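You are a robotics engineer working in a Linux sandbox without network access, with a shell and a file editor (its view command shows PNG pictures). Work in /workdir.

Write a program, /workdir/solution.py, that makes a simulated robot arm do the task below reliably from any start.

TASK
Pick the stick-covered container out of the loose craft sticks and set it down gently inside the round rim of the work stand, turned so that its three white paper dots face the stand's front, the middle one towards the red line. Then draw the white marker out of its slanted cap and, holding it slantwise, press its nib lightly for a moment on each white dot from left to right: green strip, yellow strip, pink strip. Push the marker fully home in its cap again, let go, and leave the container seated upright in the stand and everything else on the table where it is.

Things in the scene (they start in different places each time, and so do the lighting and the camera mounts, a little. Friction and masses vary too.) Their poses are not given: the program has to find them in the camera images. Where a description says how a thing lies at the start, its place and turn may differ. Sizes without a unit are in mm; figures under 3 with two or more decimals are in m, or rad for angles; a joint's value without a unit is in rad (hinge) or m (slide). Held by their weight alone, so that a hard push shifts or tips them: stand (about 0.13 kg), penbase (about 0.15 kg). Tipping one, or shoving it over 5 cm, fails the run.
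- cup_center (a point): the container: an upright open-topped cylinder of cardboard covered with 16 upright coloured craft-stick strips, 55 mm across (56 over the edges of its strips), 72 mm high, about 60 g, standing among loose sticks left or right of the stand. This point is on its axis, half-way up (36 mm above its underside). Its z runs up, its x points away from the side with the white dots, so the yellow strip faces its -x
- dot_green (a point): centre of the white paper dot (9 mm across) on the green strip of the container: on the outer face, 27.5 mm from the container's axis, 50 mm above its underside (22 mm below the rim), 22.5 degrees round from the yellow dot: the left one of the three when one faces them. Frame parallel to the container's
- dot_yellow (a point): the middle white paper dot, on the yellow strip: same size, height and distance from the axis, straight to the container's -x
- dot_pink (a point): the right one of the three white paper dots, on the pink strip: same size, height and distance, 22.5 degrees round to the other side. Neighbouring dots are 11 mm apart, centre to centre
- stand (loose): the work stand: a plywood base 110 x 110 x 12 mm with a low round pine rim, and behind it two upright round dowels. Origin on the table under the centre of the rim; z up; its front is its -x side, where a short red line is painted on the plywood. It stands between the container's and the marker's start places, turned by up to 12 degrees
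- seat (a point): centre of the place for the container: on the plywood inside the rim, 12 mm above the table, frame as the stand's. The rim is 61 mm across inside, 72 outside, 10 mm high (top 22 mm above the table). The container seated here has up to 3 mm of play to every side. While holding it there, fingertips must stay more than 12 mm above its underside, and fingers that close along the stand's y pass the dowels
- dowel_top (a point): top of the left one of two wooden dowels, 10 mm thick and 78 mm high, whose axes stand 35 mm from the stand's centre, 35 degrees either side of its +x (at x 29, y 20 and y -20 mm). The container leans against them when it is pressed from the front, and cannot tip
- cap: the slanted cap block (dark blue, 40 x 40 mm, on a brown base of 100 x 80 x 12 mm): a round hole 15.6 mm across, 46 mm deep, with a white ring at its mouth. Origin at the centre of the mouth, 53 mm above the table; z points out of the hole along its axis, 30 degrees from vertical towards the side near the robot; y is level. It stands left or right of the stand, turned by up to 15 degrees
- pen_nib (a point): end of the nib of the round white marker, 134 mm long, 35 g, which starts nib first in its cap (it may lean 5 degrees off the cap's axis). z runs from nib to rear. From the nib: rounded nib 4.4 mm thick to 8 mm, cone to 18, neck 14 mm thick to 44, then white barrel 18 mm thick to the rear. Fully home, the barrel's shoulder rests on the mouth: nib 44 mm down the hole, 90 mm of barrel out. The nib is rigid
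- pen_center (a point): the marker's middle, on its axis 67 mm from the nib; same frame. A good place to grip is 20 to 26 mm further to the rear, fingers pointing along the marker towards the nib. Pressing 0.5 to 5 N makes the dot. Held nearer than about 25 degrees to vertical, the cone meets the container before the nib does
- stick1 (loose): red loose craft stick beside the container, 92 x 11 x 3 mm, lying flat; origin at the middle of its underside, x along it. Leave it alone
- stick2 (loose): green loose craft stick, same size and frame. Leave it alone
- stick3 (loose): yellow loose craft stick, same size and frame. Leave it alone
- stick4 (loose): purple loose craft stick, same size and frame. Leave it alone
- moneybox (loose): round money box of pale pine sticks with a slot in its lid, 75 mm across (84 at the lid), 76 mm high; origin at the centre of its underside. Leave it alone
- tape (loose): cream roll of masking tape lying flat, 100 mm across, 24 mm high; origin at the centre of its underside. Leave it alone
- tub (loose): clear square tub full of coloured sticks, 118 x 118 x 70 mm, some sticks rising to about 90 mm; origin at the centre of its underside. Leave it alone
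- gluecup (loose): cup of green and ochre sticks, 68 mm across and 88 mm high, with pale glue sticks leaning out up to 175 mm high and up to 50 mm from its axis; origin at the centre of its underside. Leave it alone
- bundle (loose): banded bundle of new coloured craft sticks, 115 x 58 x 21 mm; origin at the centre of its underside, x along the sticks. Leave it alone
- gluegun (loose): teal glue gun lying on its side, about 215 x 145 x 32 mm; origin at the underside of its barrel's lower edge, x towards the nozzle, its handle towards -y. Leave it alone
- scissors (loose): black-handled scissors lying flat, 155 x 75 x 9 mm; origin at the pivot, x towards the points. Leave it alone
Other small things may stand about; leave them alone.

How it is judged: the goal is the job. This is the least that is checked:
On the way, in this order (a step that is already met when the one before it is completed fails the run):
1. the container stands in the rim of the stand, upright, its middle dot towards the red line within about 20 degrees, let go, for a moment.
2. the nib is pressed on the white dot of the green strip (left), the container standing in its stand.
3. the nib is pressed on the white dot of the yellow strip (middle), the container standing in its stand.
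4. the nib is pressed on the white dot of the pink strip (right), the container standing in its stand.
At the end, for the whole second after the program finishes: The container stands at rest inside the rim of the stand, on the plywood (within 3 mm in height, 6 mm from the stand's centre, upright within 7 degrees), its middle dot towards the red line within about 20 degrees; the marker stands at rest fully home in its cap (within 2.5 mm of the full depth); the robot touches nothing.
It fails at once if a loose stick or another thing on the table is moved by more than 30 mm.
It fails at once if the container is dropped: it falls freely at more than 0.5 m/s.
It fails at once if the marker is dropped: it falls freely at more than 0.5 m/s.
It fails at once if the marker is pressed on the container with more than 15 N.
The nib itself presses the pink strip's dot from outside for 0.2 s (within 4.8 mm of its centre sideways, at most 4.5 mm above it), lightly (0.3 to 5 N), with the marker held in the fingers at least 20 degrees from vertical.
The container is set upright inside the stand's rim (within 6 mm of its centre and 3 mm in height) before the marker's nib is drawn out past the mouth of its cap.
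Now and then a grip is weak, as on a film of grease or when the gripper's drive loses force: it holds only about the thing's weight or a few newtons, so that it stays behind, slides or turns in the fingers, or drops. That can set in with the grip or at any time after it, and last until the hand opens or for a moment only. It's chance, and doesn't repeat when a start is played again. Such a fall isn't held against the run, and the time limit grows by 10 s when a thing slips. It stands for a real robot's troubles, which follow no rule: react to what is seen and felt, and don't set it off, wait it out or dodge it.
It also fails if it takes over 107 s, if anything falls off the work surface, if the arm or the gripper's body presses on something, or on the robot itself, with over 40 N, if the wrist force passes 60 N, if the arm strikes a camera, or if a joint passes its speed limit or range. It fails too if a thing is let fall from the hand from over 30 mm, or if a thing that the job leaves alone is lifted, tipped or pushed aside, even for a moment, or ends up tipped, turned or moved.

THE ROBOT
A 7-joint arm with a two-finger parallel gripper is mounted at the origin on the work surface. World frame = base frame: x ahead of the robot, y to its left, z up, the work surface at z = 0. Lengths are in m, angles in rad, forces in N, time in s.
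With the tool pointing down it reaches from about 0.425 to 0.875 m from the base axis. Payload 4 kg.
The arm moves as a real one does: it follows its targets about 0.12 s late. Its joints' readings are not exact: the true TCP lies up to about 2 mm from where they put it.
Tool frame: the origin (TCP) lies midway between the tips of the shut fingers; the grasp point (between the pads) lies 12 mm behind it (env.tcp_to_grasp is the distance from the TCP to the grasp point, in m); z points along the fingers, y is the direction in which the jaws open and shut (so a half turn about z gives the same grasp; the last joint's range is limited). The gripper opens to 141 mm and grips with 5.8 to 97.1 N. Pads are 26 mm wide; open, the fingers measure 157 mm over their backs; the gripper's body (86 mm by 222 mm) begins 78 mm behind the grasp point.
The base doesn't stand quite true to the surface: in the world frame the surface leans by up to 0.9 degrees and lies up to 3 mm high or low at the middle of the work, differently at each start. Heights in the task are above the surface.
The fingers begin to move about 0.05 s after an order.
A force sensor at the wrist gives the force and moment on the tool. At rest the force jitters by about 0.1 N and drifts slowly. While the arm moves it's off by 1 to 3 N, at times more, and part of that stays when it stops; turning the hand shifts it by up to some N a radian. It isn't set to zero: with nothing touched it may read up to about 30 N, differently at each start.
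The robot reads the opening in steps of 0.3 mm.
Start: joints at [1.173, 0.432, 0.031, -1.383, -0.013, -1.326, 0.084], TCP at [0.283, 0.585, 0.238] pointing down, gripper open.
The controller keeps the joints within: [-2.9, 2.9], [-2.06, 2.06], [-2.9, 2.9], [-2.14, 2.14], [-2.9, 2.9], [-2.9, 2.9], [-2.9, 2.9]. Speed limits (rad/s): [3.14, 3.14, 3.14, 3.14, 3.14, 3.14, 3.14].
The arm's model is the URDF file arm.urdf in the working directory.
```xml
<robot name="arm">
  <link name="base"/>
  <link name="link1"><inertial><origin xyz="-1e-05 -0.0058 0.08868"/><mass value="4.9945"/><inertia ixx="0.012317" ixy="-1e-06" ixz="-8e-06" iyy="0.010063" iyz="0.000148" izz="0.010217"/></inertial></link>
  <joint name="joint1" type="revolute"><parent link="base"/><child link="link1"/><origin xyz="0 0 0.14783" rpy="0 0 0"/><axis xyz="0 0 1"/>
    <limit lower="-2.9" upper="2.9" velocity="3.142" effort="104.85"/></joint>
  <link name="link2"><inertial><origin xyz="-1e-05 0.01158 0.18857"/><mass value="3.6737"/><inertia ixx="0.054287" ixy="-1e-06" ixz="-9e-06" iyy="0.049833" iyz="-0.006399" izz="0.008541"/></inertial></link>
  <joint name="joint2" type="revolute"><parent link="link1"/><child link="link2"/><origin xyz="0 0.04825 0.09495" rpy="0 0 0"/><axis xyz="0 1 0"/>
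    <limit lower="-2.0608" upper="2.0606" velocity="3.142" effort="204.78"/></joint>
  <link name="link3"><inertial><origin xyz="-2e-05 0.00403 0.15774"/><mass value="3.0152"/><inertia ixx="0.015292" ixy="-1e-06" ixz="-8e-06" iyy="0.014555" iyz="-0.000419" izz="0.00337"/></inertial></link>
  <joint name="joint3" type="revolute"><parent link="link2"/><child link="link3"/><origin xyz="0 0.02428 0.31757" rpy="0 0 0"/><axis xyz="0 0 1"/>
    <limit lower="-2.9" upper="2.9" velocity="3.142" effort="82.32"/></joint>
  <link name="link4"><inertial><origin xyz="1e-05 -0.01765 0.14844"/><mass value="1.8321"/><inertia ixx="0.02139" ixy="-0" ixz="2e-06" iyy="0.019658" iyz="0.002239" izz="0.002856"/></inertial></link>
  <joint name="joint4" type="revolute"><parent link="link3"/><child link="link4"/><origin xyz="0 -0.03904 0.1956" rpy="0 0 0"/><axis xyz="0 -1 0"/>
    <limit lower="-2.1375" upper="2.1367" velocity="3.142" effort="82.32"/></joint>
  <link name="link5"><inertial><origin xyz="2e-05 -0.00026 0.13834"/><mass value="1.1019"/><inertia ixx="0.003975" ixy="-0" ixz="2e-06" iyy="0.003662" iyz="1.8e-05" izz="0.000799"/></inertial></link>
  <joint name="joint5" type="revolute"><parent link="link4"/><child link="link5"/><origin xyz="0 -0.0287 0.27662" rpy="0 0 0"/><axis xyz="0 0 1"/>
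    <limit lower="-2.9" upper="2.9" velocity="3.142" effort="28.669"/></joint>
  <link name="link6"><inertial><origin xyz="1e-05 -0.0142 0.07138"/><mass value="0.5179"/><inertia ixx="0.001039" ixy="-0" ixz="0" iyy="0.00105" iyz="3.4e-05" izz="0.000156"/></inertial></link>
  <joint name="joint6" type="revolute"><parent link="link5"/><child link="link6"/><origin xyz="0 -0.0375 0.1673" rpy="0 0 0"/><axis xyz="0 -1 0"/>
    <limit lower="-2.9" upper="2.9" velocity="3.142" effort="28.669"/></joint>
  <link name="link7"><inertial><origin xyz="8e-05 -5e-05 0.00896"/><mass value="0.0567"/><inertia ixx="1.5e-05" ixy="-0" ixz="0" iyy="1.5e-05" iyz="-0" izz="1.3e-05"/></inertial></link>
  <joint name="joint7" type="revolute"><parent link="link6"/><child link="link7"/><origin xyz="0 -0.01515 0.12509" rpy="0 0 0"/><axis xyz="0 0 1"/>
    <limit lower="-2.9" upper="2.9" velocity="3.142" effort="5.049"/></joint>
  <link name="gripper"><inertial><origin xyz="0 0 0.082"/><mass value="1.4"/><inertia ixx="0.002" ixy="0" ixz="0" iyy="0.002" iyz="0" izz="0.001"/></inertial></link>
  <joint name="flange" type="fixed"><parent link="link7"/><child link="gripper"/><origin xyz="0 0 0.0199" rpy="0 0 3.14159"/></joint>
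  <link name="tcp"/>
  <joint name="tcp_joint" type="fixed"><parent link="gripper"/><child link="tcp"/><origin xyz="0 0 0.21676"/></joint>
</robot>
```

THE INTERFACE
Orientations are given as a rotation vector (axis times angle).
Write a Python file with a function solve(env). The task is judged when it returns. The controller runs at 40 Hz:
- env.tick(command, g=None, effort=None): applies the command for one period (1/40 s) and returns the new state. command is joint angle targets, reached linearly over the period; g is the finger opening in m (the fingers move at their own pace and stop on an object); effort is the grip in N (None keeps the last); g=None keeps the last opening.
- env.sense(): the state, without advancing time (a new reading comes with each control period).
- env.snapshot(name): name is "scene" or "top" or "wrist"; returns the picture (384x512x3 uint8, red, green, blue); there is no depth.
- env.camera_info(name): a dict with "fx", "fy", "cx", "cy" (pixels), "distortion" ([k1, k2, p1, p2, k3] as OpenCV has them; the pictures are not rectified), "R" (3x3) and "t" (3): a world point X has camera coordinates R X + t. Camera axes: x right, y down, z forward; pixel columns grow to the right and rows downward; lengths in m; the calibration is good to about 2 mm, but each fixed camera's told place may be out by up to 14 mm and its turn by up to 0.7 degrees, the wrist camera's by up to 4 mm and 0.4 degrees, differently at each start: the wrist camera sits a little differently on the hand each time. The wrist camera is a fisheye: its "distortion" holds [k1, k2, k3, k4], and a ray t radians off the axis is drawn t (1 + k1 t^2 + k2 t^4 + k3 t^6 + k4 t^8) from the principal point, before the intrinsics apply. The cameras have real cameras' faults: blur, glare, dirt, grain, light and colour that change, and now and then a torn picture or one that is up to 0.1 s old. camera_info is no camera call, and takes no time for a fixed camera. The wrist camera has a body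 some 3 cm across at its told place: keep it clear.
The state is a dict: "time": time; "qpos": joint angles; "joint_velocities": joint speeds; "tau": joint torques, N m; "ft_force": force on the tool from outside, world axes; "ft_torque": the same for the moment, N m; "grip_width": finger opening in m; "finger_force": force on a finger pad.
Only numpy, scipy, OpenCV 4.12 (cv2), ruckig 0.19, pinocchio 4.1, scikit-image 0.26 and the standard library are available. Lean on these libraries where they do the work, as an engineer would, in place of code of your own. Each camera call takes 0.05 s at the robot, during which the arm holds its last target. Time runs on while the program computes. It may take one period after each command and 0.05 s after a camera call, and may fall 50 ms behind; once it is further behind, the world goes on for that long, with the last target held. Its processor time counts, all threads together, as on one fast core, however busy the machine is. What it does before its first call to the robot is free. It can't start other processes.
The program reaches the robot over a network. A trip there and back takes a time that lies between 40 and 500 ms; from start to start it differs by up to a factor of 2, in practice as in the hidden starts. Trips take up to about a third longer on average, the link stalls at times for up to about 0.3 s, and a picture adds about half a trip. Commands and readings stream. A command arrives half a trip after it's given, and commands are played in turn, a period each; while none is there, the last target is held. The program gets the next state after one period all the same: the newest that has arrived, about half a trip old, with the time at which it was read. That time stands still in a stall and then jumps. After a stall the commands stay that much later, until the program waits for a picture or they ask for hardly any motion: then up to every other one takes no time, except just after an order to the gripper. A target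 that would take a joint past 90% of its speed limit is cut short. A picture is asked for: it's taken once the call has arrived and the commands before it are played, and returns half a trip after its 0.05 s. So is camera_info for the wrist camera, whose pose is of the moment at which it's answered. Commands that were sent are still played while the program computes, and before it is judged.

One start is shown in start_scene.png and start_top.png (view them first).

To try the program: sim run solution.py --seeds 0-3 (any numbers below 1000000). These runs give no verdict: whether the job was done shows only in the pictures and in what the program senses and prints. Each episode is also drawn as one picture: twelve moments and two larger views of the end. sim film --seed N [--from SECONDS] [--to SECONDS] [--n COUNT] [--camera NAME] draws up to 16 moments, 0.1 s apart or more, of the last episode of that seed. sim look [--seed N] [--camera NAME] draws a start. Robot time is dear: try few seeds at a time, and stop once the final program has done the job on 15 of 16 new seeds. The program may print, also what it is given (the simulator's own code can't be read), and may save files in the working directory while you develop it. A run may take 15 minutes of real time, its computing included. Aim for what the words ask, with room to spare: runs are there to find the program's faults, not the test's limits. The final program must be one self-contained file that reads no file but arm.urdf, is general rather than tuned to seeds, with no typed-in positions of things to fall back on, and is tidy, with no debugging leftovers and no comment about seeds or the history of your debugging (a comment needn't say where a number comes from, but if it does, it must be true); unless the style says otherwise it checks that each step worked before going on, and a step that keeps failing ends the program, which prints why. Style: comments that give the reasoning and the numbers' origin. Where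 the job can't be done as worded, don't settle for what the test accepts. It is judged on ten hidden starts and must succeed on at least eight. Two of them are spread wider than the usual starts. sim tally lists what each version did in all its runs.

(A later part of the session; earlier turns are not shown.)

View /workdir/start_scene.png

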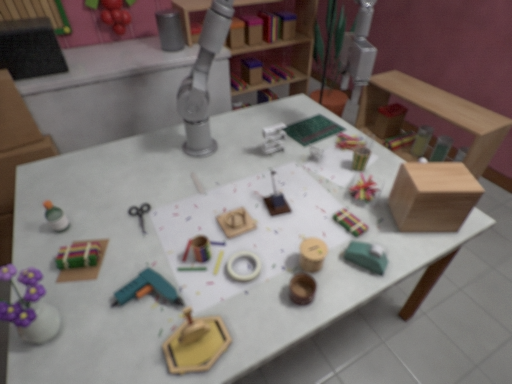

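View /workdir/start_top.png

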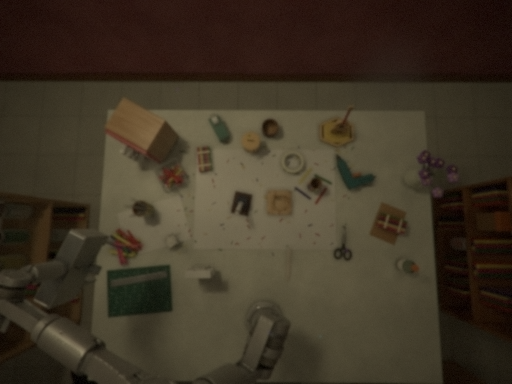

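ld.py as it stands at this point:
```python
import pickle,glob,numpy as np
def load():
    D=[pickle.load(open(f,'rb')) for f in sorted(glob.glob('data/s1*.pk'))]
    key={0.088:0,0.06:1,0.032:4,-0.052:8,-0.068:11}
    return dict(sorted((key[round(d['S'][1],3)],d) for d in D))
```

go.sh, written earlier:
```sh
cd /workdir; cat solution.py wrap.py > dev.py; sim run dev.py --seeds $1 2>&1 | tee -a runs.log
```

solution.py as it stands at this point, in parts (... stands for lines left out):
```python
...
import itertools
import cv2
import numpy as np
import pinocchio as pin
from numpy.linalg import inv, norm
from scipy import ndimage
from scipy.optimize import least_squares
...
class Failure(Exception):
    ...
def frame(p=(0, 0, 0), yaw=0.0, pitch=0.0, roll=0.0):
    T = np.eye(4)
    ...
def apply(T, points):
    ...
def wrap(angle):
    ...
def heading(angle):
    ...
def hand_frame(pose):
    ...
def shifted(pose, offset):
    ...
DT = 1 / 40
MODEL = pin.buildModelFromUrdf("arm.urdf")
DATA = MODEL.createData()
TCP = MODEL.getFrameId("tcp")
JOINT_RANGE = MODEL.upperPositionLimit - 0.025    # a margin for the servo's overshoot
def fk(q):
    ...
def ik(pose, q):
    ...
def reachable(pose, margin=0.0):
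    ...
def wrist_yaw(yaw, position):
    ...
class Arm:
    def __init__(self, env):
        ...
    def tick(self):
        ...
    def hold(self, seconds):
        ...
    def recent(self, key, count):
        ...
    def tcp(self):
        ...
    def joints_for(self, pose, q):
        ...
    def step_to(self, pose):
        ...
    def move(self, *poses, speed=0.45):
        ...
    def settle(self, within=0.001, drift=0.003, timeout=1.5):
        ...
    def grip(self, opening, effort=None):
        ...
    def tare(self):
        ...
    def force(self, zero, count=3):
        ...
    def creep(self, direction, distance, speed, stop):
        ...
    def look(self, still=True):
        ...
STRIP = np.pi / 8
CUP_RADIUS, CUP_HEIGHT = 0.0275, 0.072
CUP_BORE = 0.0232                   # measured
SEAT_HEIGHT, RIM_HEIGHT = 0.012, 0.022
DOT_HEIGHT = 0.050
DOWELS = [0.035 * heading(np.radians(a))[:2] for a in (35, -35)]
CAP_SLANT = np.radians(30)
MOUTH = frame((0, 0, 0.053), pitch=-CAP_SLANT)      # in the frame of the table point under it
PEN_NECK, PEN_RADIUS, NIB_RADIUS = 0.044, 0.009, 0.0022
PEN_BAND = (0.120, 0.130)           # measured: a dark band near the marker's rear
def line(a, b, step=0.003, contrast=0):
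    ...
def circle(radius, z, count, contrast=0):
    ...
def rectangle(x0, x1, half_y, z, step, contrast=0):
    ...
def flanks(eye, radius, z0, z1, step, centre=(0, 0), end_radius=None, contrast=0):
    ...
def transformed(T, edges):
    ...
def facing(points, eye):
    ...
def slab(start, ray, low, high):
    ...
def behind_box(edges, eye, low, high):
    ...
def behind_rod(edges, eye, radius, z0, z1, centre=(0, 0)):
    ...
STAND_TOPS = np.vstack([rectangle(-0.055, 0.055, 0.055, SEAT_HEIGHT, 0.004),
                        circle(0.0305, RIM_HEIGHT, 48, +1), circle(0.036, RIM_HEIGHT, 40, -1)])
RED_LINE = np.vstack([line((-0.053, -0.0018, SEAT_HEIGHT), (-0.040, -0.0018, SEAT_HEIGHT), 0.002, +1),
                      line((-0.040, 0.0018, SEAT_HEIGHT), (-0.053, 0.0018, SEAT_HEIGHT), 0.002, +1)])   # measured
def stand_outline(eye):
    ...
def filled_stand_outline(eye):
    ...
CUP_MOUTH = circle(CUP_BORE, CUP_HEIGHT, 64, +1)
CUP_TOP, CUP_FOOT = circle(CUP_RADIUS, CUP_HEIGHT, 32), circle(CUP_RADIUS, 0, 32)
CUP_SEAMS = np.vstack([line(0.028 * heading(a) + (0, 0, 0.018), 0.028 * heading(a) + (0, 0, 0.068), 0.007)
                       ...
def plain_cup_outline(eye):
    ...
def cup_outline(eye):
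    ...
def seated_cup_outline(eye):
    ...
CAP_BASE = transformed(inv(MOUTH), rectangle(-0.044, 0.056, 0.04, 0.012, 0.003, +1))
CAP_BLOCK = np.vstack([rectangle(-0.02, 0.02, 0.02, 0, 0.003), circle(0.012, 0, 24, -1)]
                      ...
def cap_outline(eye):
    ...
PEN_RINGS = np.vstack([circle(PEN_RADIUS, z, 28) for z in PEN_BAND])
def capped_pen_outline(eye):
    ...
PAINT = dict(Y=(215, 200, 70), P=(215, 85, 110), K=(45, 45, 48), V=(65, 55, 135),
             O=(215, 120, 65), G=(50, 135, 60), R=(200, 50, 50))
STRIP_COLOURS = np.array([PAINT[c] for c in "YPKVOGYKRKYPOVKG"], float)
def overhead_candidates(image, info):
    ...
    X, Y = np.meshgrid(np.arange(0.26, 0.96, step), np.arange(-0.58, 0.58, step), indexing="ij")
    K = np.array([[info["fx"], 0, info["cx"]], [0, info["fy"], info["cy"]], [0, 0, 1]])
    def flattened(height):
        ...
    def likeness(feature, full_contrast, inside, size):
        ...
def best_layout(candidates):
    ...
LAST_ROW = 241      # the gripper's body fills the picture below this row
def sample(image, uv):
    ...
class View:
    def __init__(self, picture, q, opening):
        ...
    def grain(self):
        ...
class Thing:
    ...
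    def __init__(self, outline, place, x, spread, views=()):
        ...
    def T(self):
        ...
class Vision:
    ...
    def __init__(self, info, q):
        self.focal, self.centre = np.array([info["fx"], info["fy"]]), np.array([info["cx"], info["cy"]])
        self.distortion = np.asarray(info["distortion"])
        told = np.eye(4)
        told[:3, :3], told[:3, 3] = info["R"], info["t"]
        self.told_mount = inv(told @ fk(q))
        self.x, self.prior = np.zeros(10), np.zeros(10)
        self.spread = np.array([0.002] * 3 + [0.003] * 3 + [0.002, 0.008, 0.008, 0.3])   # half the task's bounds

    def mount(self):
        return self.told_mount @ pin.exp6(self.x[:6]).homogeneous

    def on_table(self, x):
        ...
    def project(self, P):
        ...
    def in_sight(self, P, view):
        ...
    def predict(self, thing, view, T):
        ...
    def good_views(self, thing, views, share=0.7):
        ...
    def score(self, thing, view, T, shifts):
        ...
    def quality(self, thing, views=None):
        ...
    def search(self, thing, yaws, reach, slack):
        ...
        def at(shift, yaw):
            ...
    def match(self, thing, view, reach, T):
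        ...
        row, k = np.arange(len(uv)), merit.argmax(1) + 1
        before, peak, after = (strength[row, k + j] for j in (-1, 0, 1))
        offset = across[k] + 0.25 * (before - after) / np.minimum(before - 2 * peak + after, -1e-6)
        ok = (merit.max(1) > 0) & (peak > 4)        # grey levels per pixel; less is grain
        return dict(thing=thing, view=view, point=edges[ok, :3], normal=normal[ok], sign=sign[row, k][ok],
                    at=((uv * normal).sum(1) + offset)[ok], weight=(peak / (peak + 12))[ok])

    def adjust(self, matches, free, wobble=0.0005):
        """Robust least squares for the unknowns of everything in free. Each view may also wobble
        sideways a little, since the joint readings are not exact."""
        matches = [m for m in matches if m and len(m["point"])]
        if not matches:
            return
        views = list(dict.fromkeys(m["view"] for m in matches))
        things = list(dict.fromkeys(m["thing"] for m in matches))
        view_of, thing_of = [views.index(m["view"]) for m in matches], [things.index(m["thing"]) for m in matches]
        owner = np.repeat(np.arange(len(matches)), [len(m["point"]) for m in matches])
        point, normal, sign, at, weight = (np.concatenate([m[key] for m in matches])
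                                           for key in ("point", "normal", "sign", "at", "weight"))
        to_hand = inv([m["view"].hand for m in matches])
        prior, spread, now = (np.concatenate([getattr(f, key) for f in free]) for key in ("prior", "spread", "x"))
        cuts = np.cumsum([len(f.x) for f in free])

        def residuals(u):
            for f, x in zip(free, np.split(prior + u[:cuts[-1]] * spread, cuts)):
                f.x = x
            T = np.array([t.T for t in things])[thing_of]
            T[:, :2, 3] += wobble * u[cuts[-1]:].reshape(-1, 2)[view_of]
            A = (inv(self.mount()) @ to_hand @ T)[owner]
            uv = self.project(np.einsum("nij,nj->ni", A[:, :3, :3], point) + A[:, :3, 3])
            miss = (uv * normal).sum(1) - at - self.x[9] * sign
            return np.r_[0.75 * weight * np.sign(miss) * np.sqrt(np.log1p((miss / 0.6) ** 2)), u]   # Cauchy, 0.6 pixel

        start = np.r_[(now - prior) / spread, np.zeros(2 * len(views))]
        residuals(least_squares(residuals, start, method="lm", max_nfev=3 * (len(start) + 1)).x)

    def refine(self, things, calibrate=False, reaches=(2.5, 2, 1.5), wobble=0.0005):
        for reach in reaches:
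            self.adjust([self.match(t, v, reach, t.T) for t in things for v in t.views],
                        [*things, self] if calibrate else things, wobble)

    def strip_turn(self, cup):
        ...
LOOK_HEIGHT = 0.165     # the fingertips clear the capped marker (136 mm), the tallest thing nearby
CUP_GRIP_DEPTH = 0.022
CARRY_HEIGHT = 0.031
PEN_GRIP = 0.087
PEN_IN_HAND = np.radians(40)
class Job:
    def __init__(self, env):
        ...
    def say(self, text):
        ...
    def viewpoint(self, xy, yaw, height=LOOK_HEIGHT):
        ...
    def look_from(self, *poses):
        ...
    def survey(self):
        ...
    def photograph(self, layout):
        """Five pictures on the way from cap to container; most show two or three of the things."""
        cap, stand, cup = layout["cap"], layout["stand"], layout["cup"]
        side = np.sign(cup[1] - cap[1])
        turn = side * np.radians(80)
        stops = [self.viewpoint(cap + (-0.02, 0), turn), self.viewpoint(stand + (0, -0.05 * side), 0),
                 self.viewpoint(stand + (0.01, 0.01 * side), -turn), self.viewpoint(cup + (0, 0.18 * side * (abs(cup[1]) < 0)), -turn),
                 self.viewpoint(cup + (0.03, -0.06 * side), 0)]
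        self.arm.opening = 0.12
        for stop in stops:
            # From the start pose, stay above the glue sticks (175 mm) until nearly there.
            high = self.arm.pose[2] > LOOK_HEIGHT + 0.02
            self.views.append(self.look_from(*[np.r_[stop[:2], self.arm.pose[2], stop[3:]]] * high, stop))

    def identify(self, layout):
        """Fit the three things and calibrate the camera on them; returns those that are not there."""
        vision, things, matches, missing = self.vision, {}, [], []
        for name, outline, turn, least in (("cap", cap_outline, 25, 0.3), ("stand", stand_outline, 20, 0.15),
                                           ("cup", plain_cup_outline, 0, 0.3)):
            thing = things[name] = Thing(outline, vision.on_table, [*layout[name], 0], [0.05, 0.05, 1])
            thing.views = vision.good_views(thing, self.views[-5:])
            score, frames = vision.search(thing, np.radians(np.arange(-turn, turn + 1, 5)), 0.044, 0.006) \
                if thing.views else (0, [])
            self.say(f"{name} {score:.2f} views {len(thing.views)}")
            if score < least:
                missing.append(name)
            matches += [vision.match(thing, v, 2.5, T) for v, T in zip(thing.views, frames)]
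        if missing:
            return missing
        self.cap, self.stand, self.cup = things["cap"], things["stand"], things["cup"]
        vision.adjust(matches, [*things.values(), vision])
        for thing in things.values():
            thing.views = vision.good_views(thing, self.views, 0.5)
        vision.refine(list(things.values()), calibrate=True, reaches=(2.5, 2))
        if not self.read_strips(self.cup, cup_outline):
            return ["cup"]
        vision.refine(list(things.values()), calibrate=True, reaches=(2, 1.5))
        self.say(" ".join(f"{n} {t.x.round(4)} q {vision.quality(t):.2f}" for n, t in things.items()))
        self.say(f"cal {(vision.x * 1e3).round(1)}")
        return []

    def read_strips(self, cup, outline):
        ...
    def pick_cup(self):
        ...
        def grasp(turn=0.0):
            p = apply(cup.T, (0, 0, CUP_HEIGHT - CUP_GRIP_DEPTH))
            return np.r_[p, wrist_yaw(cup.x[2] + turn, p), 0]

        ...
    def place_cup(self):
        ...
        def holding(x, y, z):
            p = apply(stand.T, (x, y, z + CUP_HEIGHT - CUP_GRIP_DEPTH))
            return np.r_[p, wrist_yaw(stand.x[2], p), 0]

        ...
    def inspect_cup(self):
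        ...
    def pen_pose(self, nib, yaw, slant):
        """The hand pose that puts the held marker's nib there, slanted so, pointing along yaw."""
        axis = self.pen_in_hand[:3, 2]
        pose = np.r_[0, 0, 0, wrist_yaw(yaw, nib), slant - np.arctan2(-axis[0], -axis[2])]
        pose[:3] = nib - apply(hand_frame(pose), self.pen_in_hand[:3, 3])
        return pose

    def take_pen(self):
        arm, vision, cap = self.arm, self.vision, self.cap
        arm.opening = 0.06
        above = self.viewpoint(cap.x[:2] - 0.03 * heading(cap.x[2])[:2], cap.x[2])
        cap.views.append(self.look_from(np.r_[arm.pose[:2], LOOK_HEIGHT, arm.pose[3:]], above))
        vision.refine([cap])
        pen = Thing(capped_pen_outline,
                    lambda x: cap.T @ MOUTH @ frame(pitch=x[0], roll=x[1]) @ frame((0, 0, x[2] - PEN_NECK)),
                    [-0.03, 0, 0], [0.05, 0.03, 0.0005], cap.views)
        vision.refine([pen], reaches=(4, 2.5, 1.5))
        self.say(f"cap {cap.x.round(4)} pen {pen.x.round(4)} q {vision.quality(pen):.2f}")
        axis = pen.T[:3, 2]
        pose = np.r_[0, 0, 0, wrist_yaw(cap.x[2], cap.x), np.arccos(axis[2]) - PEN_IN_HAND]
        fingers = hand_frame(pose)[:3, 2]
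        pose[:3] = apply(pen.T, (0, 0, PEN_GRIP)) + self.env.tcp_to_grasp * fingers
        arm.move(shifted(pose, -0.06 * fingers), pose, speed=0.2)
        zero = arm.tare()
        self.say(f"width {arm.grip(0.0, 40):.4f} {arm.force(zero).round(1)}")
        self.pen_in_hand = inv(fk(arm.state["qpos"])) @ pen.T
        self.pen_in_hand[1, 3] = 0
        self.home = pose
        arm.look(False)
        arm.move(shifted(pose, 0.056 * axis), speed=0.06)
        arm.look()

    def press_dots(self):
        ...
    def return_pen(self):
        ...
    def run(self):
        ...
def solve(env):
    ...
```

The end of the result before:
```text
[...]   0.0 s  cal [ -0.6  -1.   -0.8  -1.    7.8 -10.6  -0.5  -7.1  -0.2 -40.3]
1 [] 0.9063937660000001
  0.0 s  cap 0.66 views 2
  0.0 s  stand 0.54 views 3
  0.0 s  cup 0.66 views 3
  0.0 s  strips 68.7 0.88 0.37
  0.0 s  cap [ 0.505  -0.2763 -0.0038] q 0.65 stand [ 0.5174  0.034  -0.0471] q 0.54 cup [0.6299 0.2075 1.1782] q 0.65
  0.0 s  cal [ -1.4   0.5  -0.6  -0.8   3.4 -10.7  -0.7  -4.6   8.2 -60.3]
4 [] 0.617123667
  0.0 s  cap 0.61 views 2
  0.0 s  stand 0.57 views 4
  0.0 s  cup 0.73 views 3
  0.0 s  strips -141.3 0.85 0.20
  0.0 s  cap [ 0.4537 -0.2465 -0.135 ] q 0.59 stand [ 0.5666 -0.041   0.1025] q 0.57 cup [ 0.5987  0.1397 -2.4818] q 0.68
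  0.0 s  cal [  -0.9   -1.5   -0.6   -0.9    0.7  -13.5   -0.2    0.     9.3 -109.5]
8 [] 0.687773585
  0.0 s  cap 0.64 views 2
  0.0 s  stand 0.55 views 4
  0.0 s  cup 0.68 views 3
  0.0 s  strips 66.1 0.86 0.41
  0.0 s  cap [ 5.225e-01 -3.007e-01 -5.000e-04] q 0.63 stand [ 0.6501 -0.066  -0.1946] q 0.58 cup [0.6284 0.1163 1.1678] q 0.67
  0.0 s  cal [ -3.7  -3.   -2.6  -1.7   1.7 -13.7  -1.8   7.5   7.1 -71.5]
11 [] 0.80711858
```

```bash
cd /workdir; cat > t5.py <<'E'
from solution import *
from ld import load
np.set_printoptions(precision=1,suppress=True,linewidth=200)
class A: state={'time':0}
for s,d in load().items():
    j=Job.__new__(Job); j.say=lambda t:0; j.arm=A; W=j.vision=Vision(d['w'],d['q0']); V=[View(im,q,.14) for im,q in d['views']]
    W.spread[3:6]=.01
    lay=best_layout(overhead_candidates(*d['top']))
    order=sorted('SCP',key=lambda n:-d[n][1]); k={n:order.index(n)*3 for n in 'SCP'}
    f,b=(0,2) if order[0]=='C' else (2,0)
    j.views=[V[k['P']+f],V[k['S']+1],V[k['S']+b],V[k['C']+b],V[k['C']+1]]
    j.identify(lay); T=[j.cap,j.stand,j.cup]; x5=[t.x.copy() for t in T]; print(s,W.x*1e3)
    for t in T: t.views=W.good_views(t,V,.6)
    W.refine(T,True); print(s,W.x*1e3, np.array([t.x-x for t,x in zip(T,x5)]).ravel()*1e3)
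    for t in T:
        r=[]
        for v in t.views:
            u=Thing(t.outline,t.place,t.x,t.spread,[v]); W.refine([u],wobble=0); r.append('%d:%s'%(V.index(v),(u.x-t.x)*1e3))
        print('   ',*r)
E
export OMP_NUM_THREADS=1 OPENBLAS_NUM_THREADS=1; python3 t5.py
```

```text
0 [ -3.9  -1.8   1.6   0.6   9.4 -15.9   2.    4.    3.9 102.2]
0 [ -4.9  -2.4   0.9  -0.8  13.1 -15.6   1.6   3.2   7.2 208.5] [ 0.2  0.3  0.1  0.2  0.4  3.4  0.4  0.6 -1.4]
    0:[ 0.3  0.1 -3.7] 1:[-0.2  0.5  1. ] 2:[-0.4 -0.6 -0.9] 3:[-0.3  0.1  1.4] 4:[ 0.  -0.7 -4.7]
    1:[-0.1  0.5 14.4] 2:[-0.7  0.3 17.3] 3:[-1.  -0.2 14.3] 4:[ -0.   -1.1 -10.4] 5:[-0.3 -0.9  2. ] 6:[ 0.4  0.4 -6.8] 7:[ 0.2 -0.5  7.4]
    5:[0.7 0.3 1.6] 6:[-0.2 -0.2 -9.5] 7:[-0.5 -0.7  2.9] 8:[ 0.4  0.9 -3.9]
1 [ -1.6  -1.5  -1.   -2.5  11.5 -15.5  -0.5  -7.4  -2.1 -37.6]
1 [ -1.7   0.   -1.    3.7  12.3 -16.7  -0.9  -6.8   0.5  -7.1] [ 0.4  0.3  0.9  0.4  0.6  4.   1.   0.5 12.5]
    0:[0.  0.1 1.8] 1:[ 0.2 -0.  -2.3] 2:[ 0.  -0.9  0.4] 3:[-0.7  0.6  4.5] 4:[-0.2 -0.9  2. ] 7:[-0.1  0.3 -1.3]
    1:[ 0.  -0.   2.3] 2:[-0.3 -0.5  8.4] 3:[-0.4  0.5  0. ] 4:[-0.  -0.7  2.4] 5:[-0.   0.8 -5.3] 6:[0.4 0.2 1.9] 7:[ 0.1 -0.8 -5.1]
    5:[ 0.8  0.7 -5.3] 6:[ -0.3  -0.1 -10. ] 7:[-0.8 -0.7  3.3] 8:[ 0.3  0.7 16.6]
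4 [ -2.4   0.1  -0.5  -3.9   8.3 -14.9  -0.5  -7.8   6.5 -39.4]
4 [ -3.3  -0.1  -0.3  -4.   10.1 -13.3  -0.2  -6.3   4.1  14.6] [-0.3  0.2  0.2  0.2 -0.  -2.   0.3 -0.2  0.9]
    4:[-0.3  0.6  2.5] 6:[ 0.7 -0.2 -2.1] 7:[-0.1 -0.2  0.6] 8:[-0.1  0.1  1.7]
    2:[-0.1 -1.  -0. ] 3:[-0.1  0.4  4.6] 4:[-0.3  0.5  2.3] 5:[-0.2  0.9  4.5] 7:[ 0.2 -0.1 -5.1]
    0:[ 0.1 -0.8  0.5] 1:[ -0.    0.7 -20.2] 2:[ 0.1 -1.3 13.6] 3:[-0.1  0.5  6. ] 4:[-0.4  0.4  0.3]
8 [  -1.    -1.2   -0.4   -1.4    2.6  -20.1   -0.1    0.8   10.7 -114.8]
8 [ -1.6  -1.4   0.1  -1.8   6.1 -20.9   0.4   1.    8.7 -65.9] [ 0.4 -0.1  2.5 -0.  -0.3  2.3 -0.1 -0.9 -4. ]
    2:[-0.  -0.4 -5.6] 5:[0.1 0.9 1.9] 6:[-0.1  0.1 -3.6] 7:[0.1 0.  1.8] 8:[ 0.2 -0.1 -2.6]
    2:[-0.5 -0.1  3.4] 3:[-0.3  0.5  2.7] 4:[ 0.1 -0.3 -1.2] 5:[-0.4 -0.1 -5.9] 6:[ 0.5  0.2 -6.6] 7:[0.6 0.4 4. ]
    0:[  0.2  -1.6 -14. ] 1:[-0.   0.3 -2.6] 2:[-0.4 -0.1 12. ] 3:[-0.4  0.6 -0.5] 4:[ 0.1 -0.1 -3.4]
11 [ -3.5  -2.8  -2.5  -2.3   2.3 -19.3  -1.7   7.3   7.9 -70.6]
11 [ -4.   -3.   -2.3  -2.5   4.8 -19.8  -1.5   8.2   6.1 -19.4] [ 0.  -0.3  2.  -0.1 -0.3  1.4 -0.1 -0.6  0.2]
    5:[0.6 0.9 6.5] 6:[ 0.4 -0.1 -3.8] 7:[-0.2 -0.1  0.2] 8:[-0.1  0.1 -0. ]
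    1:[0.8 0.4 0.5] 2:[-0.7  0.2 -0.3] 3:[-0.3 -0.   2.5] 4:[-0.1 -0.6 -0.3] 5:[-0.2 -0.2 -3.5] 6:[0.5 0.4 3.6] 7:[ 0.2 -0.  -2.2]
    0:[ -0.5  -1.  -13.9] 1:[ 0.6  0.5 -0.4] 2:[-0.1 -0.2  0.1] 3:[  -0.3   -0.1 -120.3] 4:[-0.4 -0.1  0.3]
```

```bash
cd /workdir; python3 - <<'E'
s=open('solution.py').read()
s=s.replace("self.x, self.prior = np.zeros(10), np.zeros(10)","self.x, self.prior = np.zeros(11), np.zeros(11)")
s=s.replace("[0.002, 0.008, 0.008, 0.3])   # half the task's bounds","[0.002, 0.008, 0.008, 0.3, 0.02])")
s=s.replace("return self.told_mount @ pin.exp6","return frame(yaw=self.x[10]) @ self.told_mount @ pin.exp6")
s=s.replace("wobble=0.0005","wobble=0.0007")
s=s.replace("cup + (0, 0.18 * side * (abs(cup[1]) < 0))","cup + (0, -0.03 * side)")
s=s.replace("wrist_yaw(cup.x[2] + turn, p)","wrist_yaw(cup.x[2] + vision.x[10] + turn, p)")
s=s.replace("wrist_yaw(stand.x[2], p)","wrist_yaw(stand.x[2] + self.vision.x[10], p)")
s=s.replace("wrist_yaw(cap.x[2], cap.x), np.arccos","wrist_yaw(np.arctan2(-axis[1], -axis[0]) + vision.x[10], cap.x), np.arccos")
s=s.replace("wrist_yaw(yaw, nib)","wrist_yaw(yaw + self.vision.x[10], nib)")
s=s.replace("        self.pen_in_hand[1, 3] = 0\n","")
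open('solution.py','w').write(s)
E
sed -i 's/W.spread\[3:6\]=.01/pass/' t5.py; python3 t5.py | grep -v '^ '; sh go.sh 4
```

```text
0 [ -1.9  -2.    1.5   0.7   3.6   0.8   2.    4.1   4.6 105.7 -18.4]
0 [ -2.5  -2.5   0.8   0.1   6.    1.6   1.5   3.7   8.9 211.9 -18.7] [ 0.4  0.5  0.2  0.3  0.6  3.9  0.3  0.6 -3.6]
1 [  0.4  -1.2  -0.9  -0.9   5.4   0.9  -0.5  -6.9  -0.6 -36.6 -17.8]
1 [  0.3  -0.7  -1.2   2.5   6.1   1.1  -1.   -7.7   2.1  -6.3 -19.1] [ 0.5  0.4  0.5  0.4  0.6  4.4  0.9  0.4 10.7]
4 [ -0.5   0.5  -0.5  -1.4   2.1   0.3  -0.6  -5.8   7.6 -50.7 -16.2]
4 [ -1.7   0.2  -0.2  -2.3   5.3   1.4  -0.3  -5.7   4.9   8.5 -15.6] [-0.3 -0.   0.1  0.   0.1 -1.9  0.1 -0.2  3.2]
8 [   0.    -1.3   -0.4   -0.9   -0.5   -0.7   -0.1   -0.1    9.7 -114.5  -20.8]
8 [ -0.   -1.6  -0.1  -1.2   1.1  -0.3   0.3   0.8   8.  -69.8 -21.4] [ 0.4 -0.1  1.5  0.1 -0.4  1.9  0.1 -0.9 -2.5]
11 [ -2.3  -2.5  -2.4  -0.9  -1.2  -0.5  -1.7   7.6   7.4 -67.1 -20.2]
11 [ -2.5  -2.9  -2.3  -1.2   0.1  -0.1  -1.5   8.7   5.8 -15.6 -20.5] [-0.1 -0.3  0.8 -0.1 -0.4  0.5  0.  -0.6 -1. ]
seed 4: ran (1.69 s, 0.05 s of it while the program computed)
  peaks (forces smoothed over 0.04 s; joint_speed as a share of its limit): {'wrist_N': 1.02, 'joint_speed': 0.0}
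  printed:
    Traceback (most recent call last):
      File "/workdir/dev.py", line 927, in solve
        with contextlib.redirect_stdout(buf): _solve(E())
                                              ~~~~~~^^^^^
      File "/workdir/dev.py", line 902, in solve
        Job(env).run()
        ~~~~~~~~~~~~^^
      File "/workdir/dev.py", line 890, in run
        self.survey()
        ~~~~~~~~~~~^^
      File "/workdir/dev.py", line 682, in survey
        self.photograph(layout)
        ~~~~~~~~~~~~~~~^^^^^^^^
      File "/workdir/dev.py", line 703, in photograph
        self.views.append(self.look_from(*[np.r_[stop[:2], self.arm.pose[2], stop[3:]]] * high, stop))
                                          ~~~~~~~~~~~~~~~~~~~~~~~~~~~~~~~~~~~~~~~~~~~~~~^~~~~~
    TypeError: can't multiply sequence by non-int of type 'numpy.bool'
    data/r18002321.pk
1 run
```

```bash
cd /workdir; python3 - <<'E'
s=open('solution.py').read()
a=s.index("            # From the start pose, stay"); b=s.index("    def identify")
s=s[:a]+"            self.views.append(self.look_from(stop))\n\n"+s[b:]
s=s.replace("self.viewpoint(cap + (-0.02, 0), turn)","self.viewpoint(cap + (-0.02, 0), turn, 0.195)")
open('solution.py','w').write(s)
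E
sh go.sh 4
```

```text
seed 4: ran (79.94 s, 0.98 s of it while the program computed)
  peaks (forces smoothed over 0.04 s; joint_speed as a share of its limit): {'wrist_N': 9.24, 'joint_speed': 0.72}
  printed:
     14.2 s  cap 0.66 views 2
     14.2 s  stand 0.53 views 3
     14.2 s  cup 0.69 views 3
     14.2 s  strips 67.3 0.94 0.36
     14.2 s  cap [ 0.5057 -0.2768  0.0062] q 0.67 stand [ 0.5174  0.0341 -0.0452] q 0.54 cup [0.6293 0.2077 1.1794] q 0.64
     14.2 s  cal [ -1.7   0.9  -0.3   0.    1.8   0.4  -0.5  -1.5   6.6 -29.3 -16.7]
     16.9 s  cup [0.6288 0.2077 1.1901] [np.float32(0.68), np.float32(0.6), np.float32(0.63), np.float32(0.67)]
     18.7 s  width 0.0547
     26.6 s  touch True at [ 0.0002 -0.      0.0025] [ 0.2 -0.2  1.6]
     26.9 s  force [-0.4  0.2  8.4]
     31.8 s  strips -2.1 0.88 0.48
     31.8 s  stand [ 0.5176  0.0343 -0.0369] cup [ 5.162e-01  3.540e-02 -3.540e-02 -2.000e-04] q 0.53 0.70
     35.8 s  cap [ 0.5058 -0.2768  0.0039] pen [-0.0293 -0.0002 -0.0003] q 0.52
     38.6 s  width 0.0173 [-0.5 -0.2  1. ]
     51.0 s  green False [ 0.0129 -0.0005 -0.    ] [-0.14  0.2  -0.37]
     51.6 s  green False [ 0.013  -0.0006  0.    ] [-0.18  0.03 -0.32]
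     58.3 s  yellow False [ 0.0125 -0.0005 -0.0001] [-0.71  0.03  0.05]
     59.0 s  yellow False [ 0.0128 -0.0005  0.    ] [-0.92  0.02  0.08]
     65.7 s  pink True [ 0.0127 -0.0005 -0.0001] [-0.76 -0.12 -0.03]
     66.4 s  pink True [ 0.0128 -0.0007  0.    ] [-0.74 -0.08 -0.06]
     76.2 s  home True [ 0.0005 -0.0001 -0.0012] [-1.1 -0.4  6.8]
     78.5 s  done
    data/r18177693.pk
seed 4 drawn, picture: /workdir/pics/film_9_4.png
1 run
```

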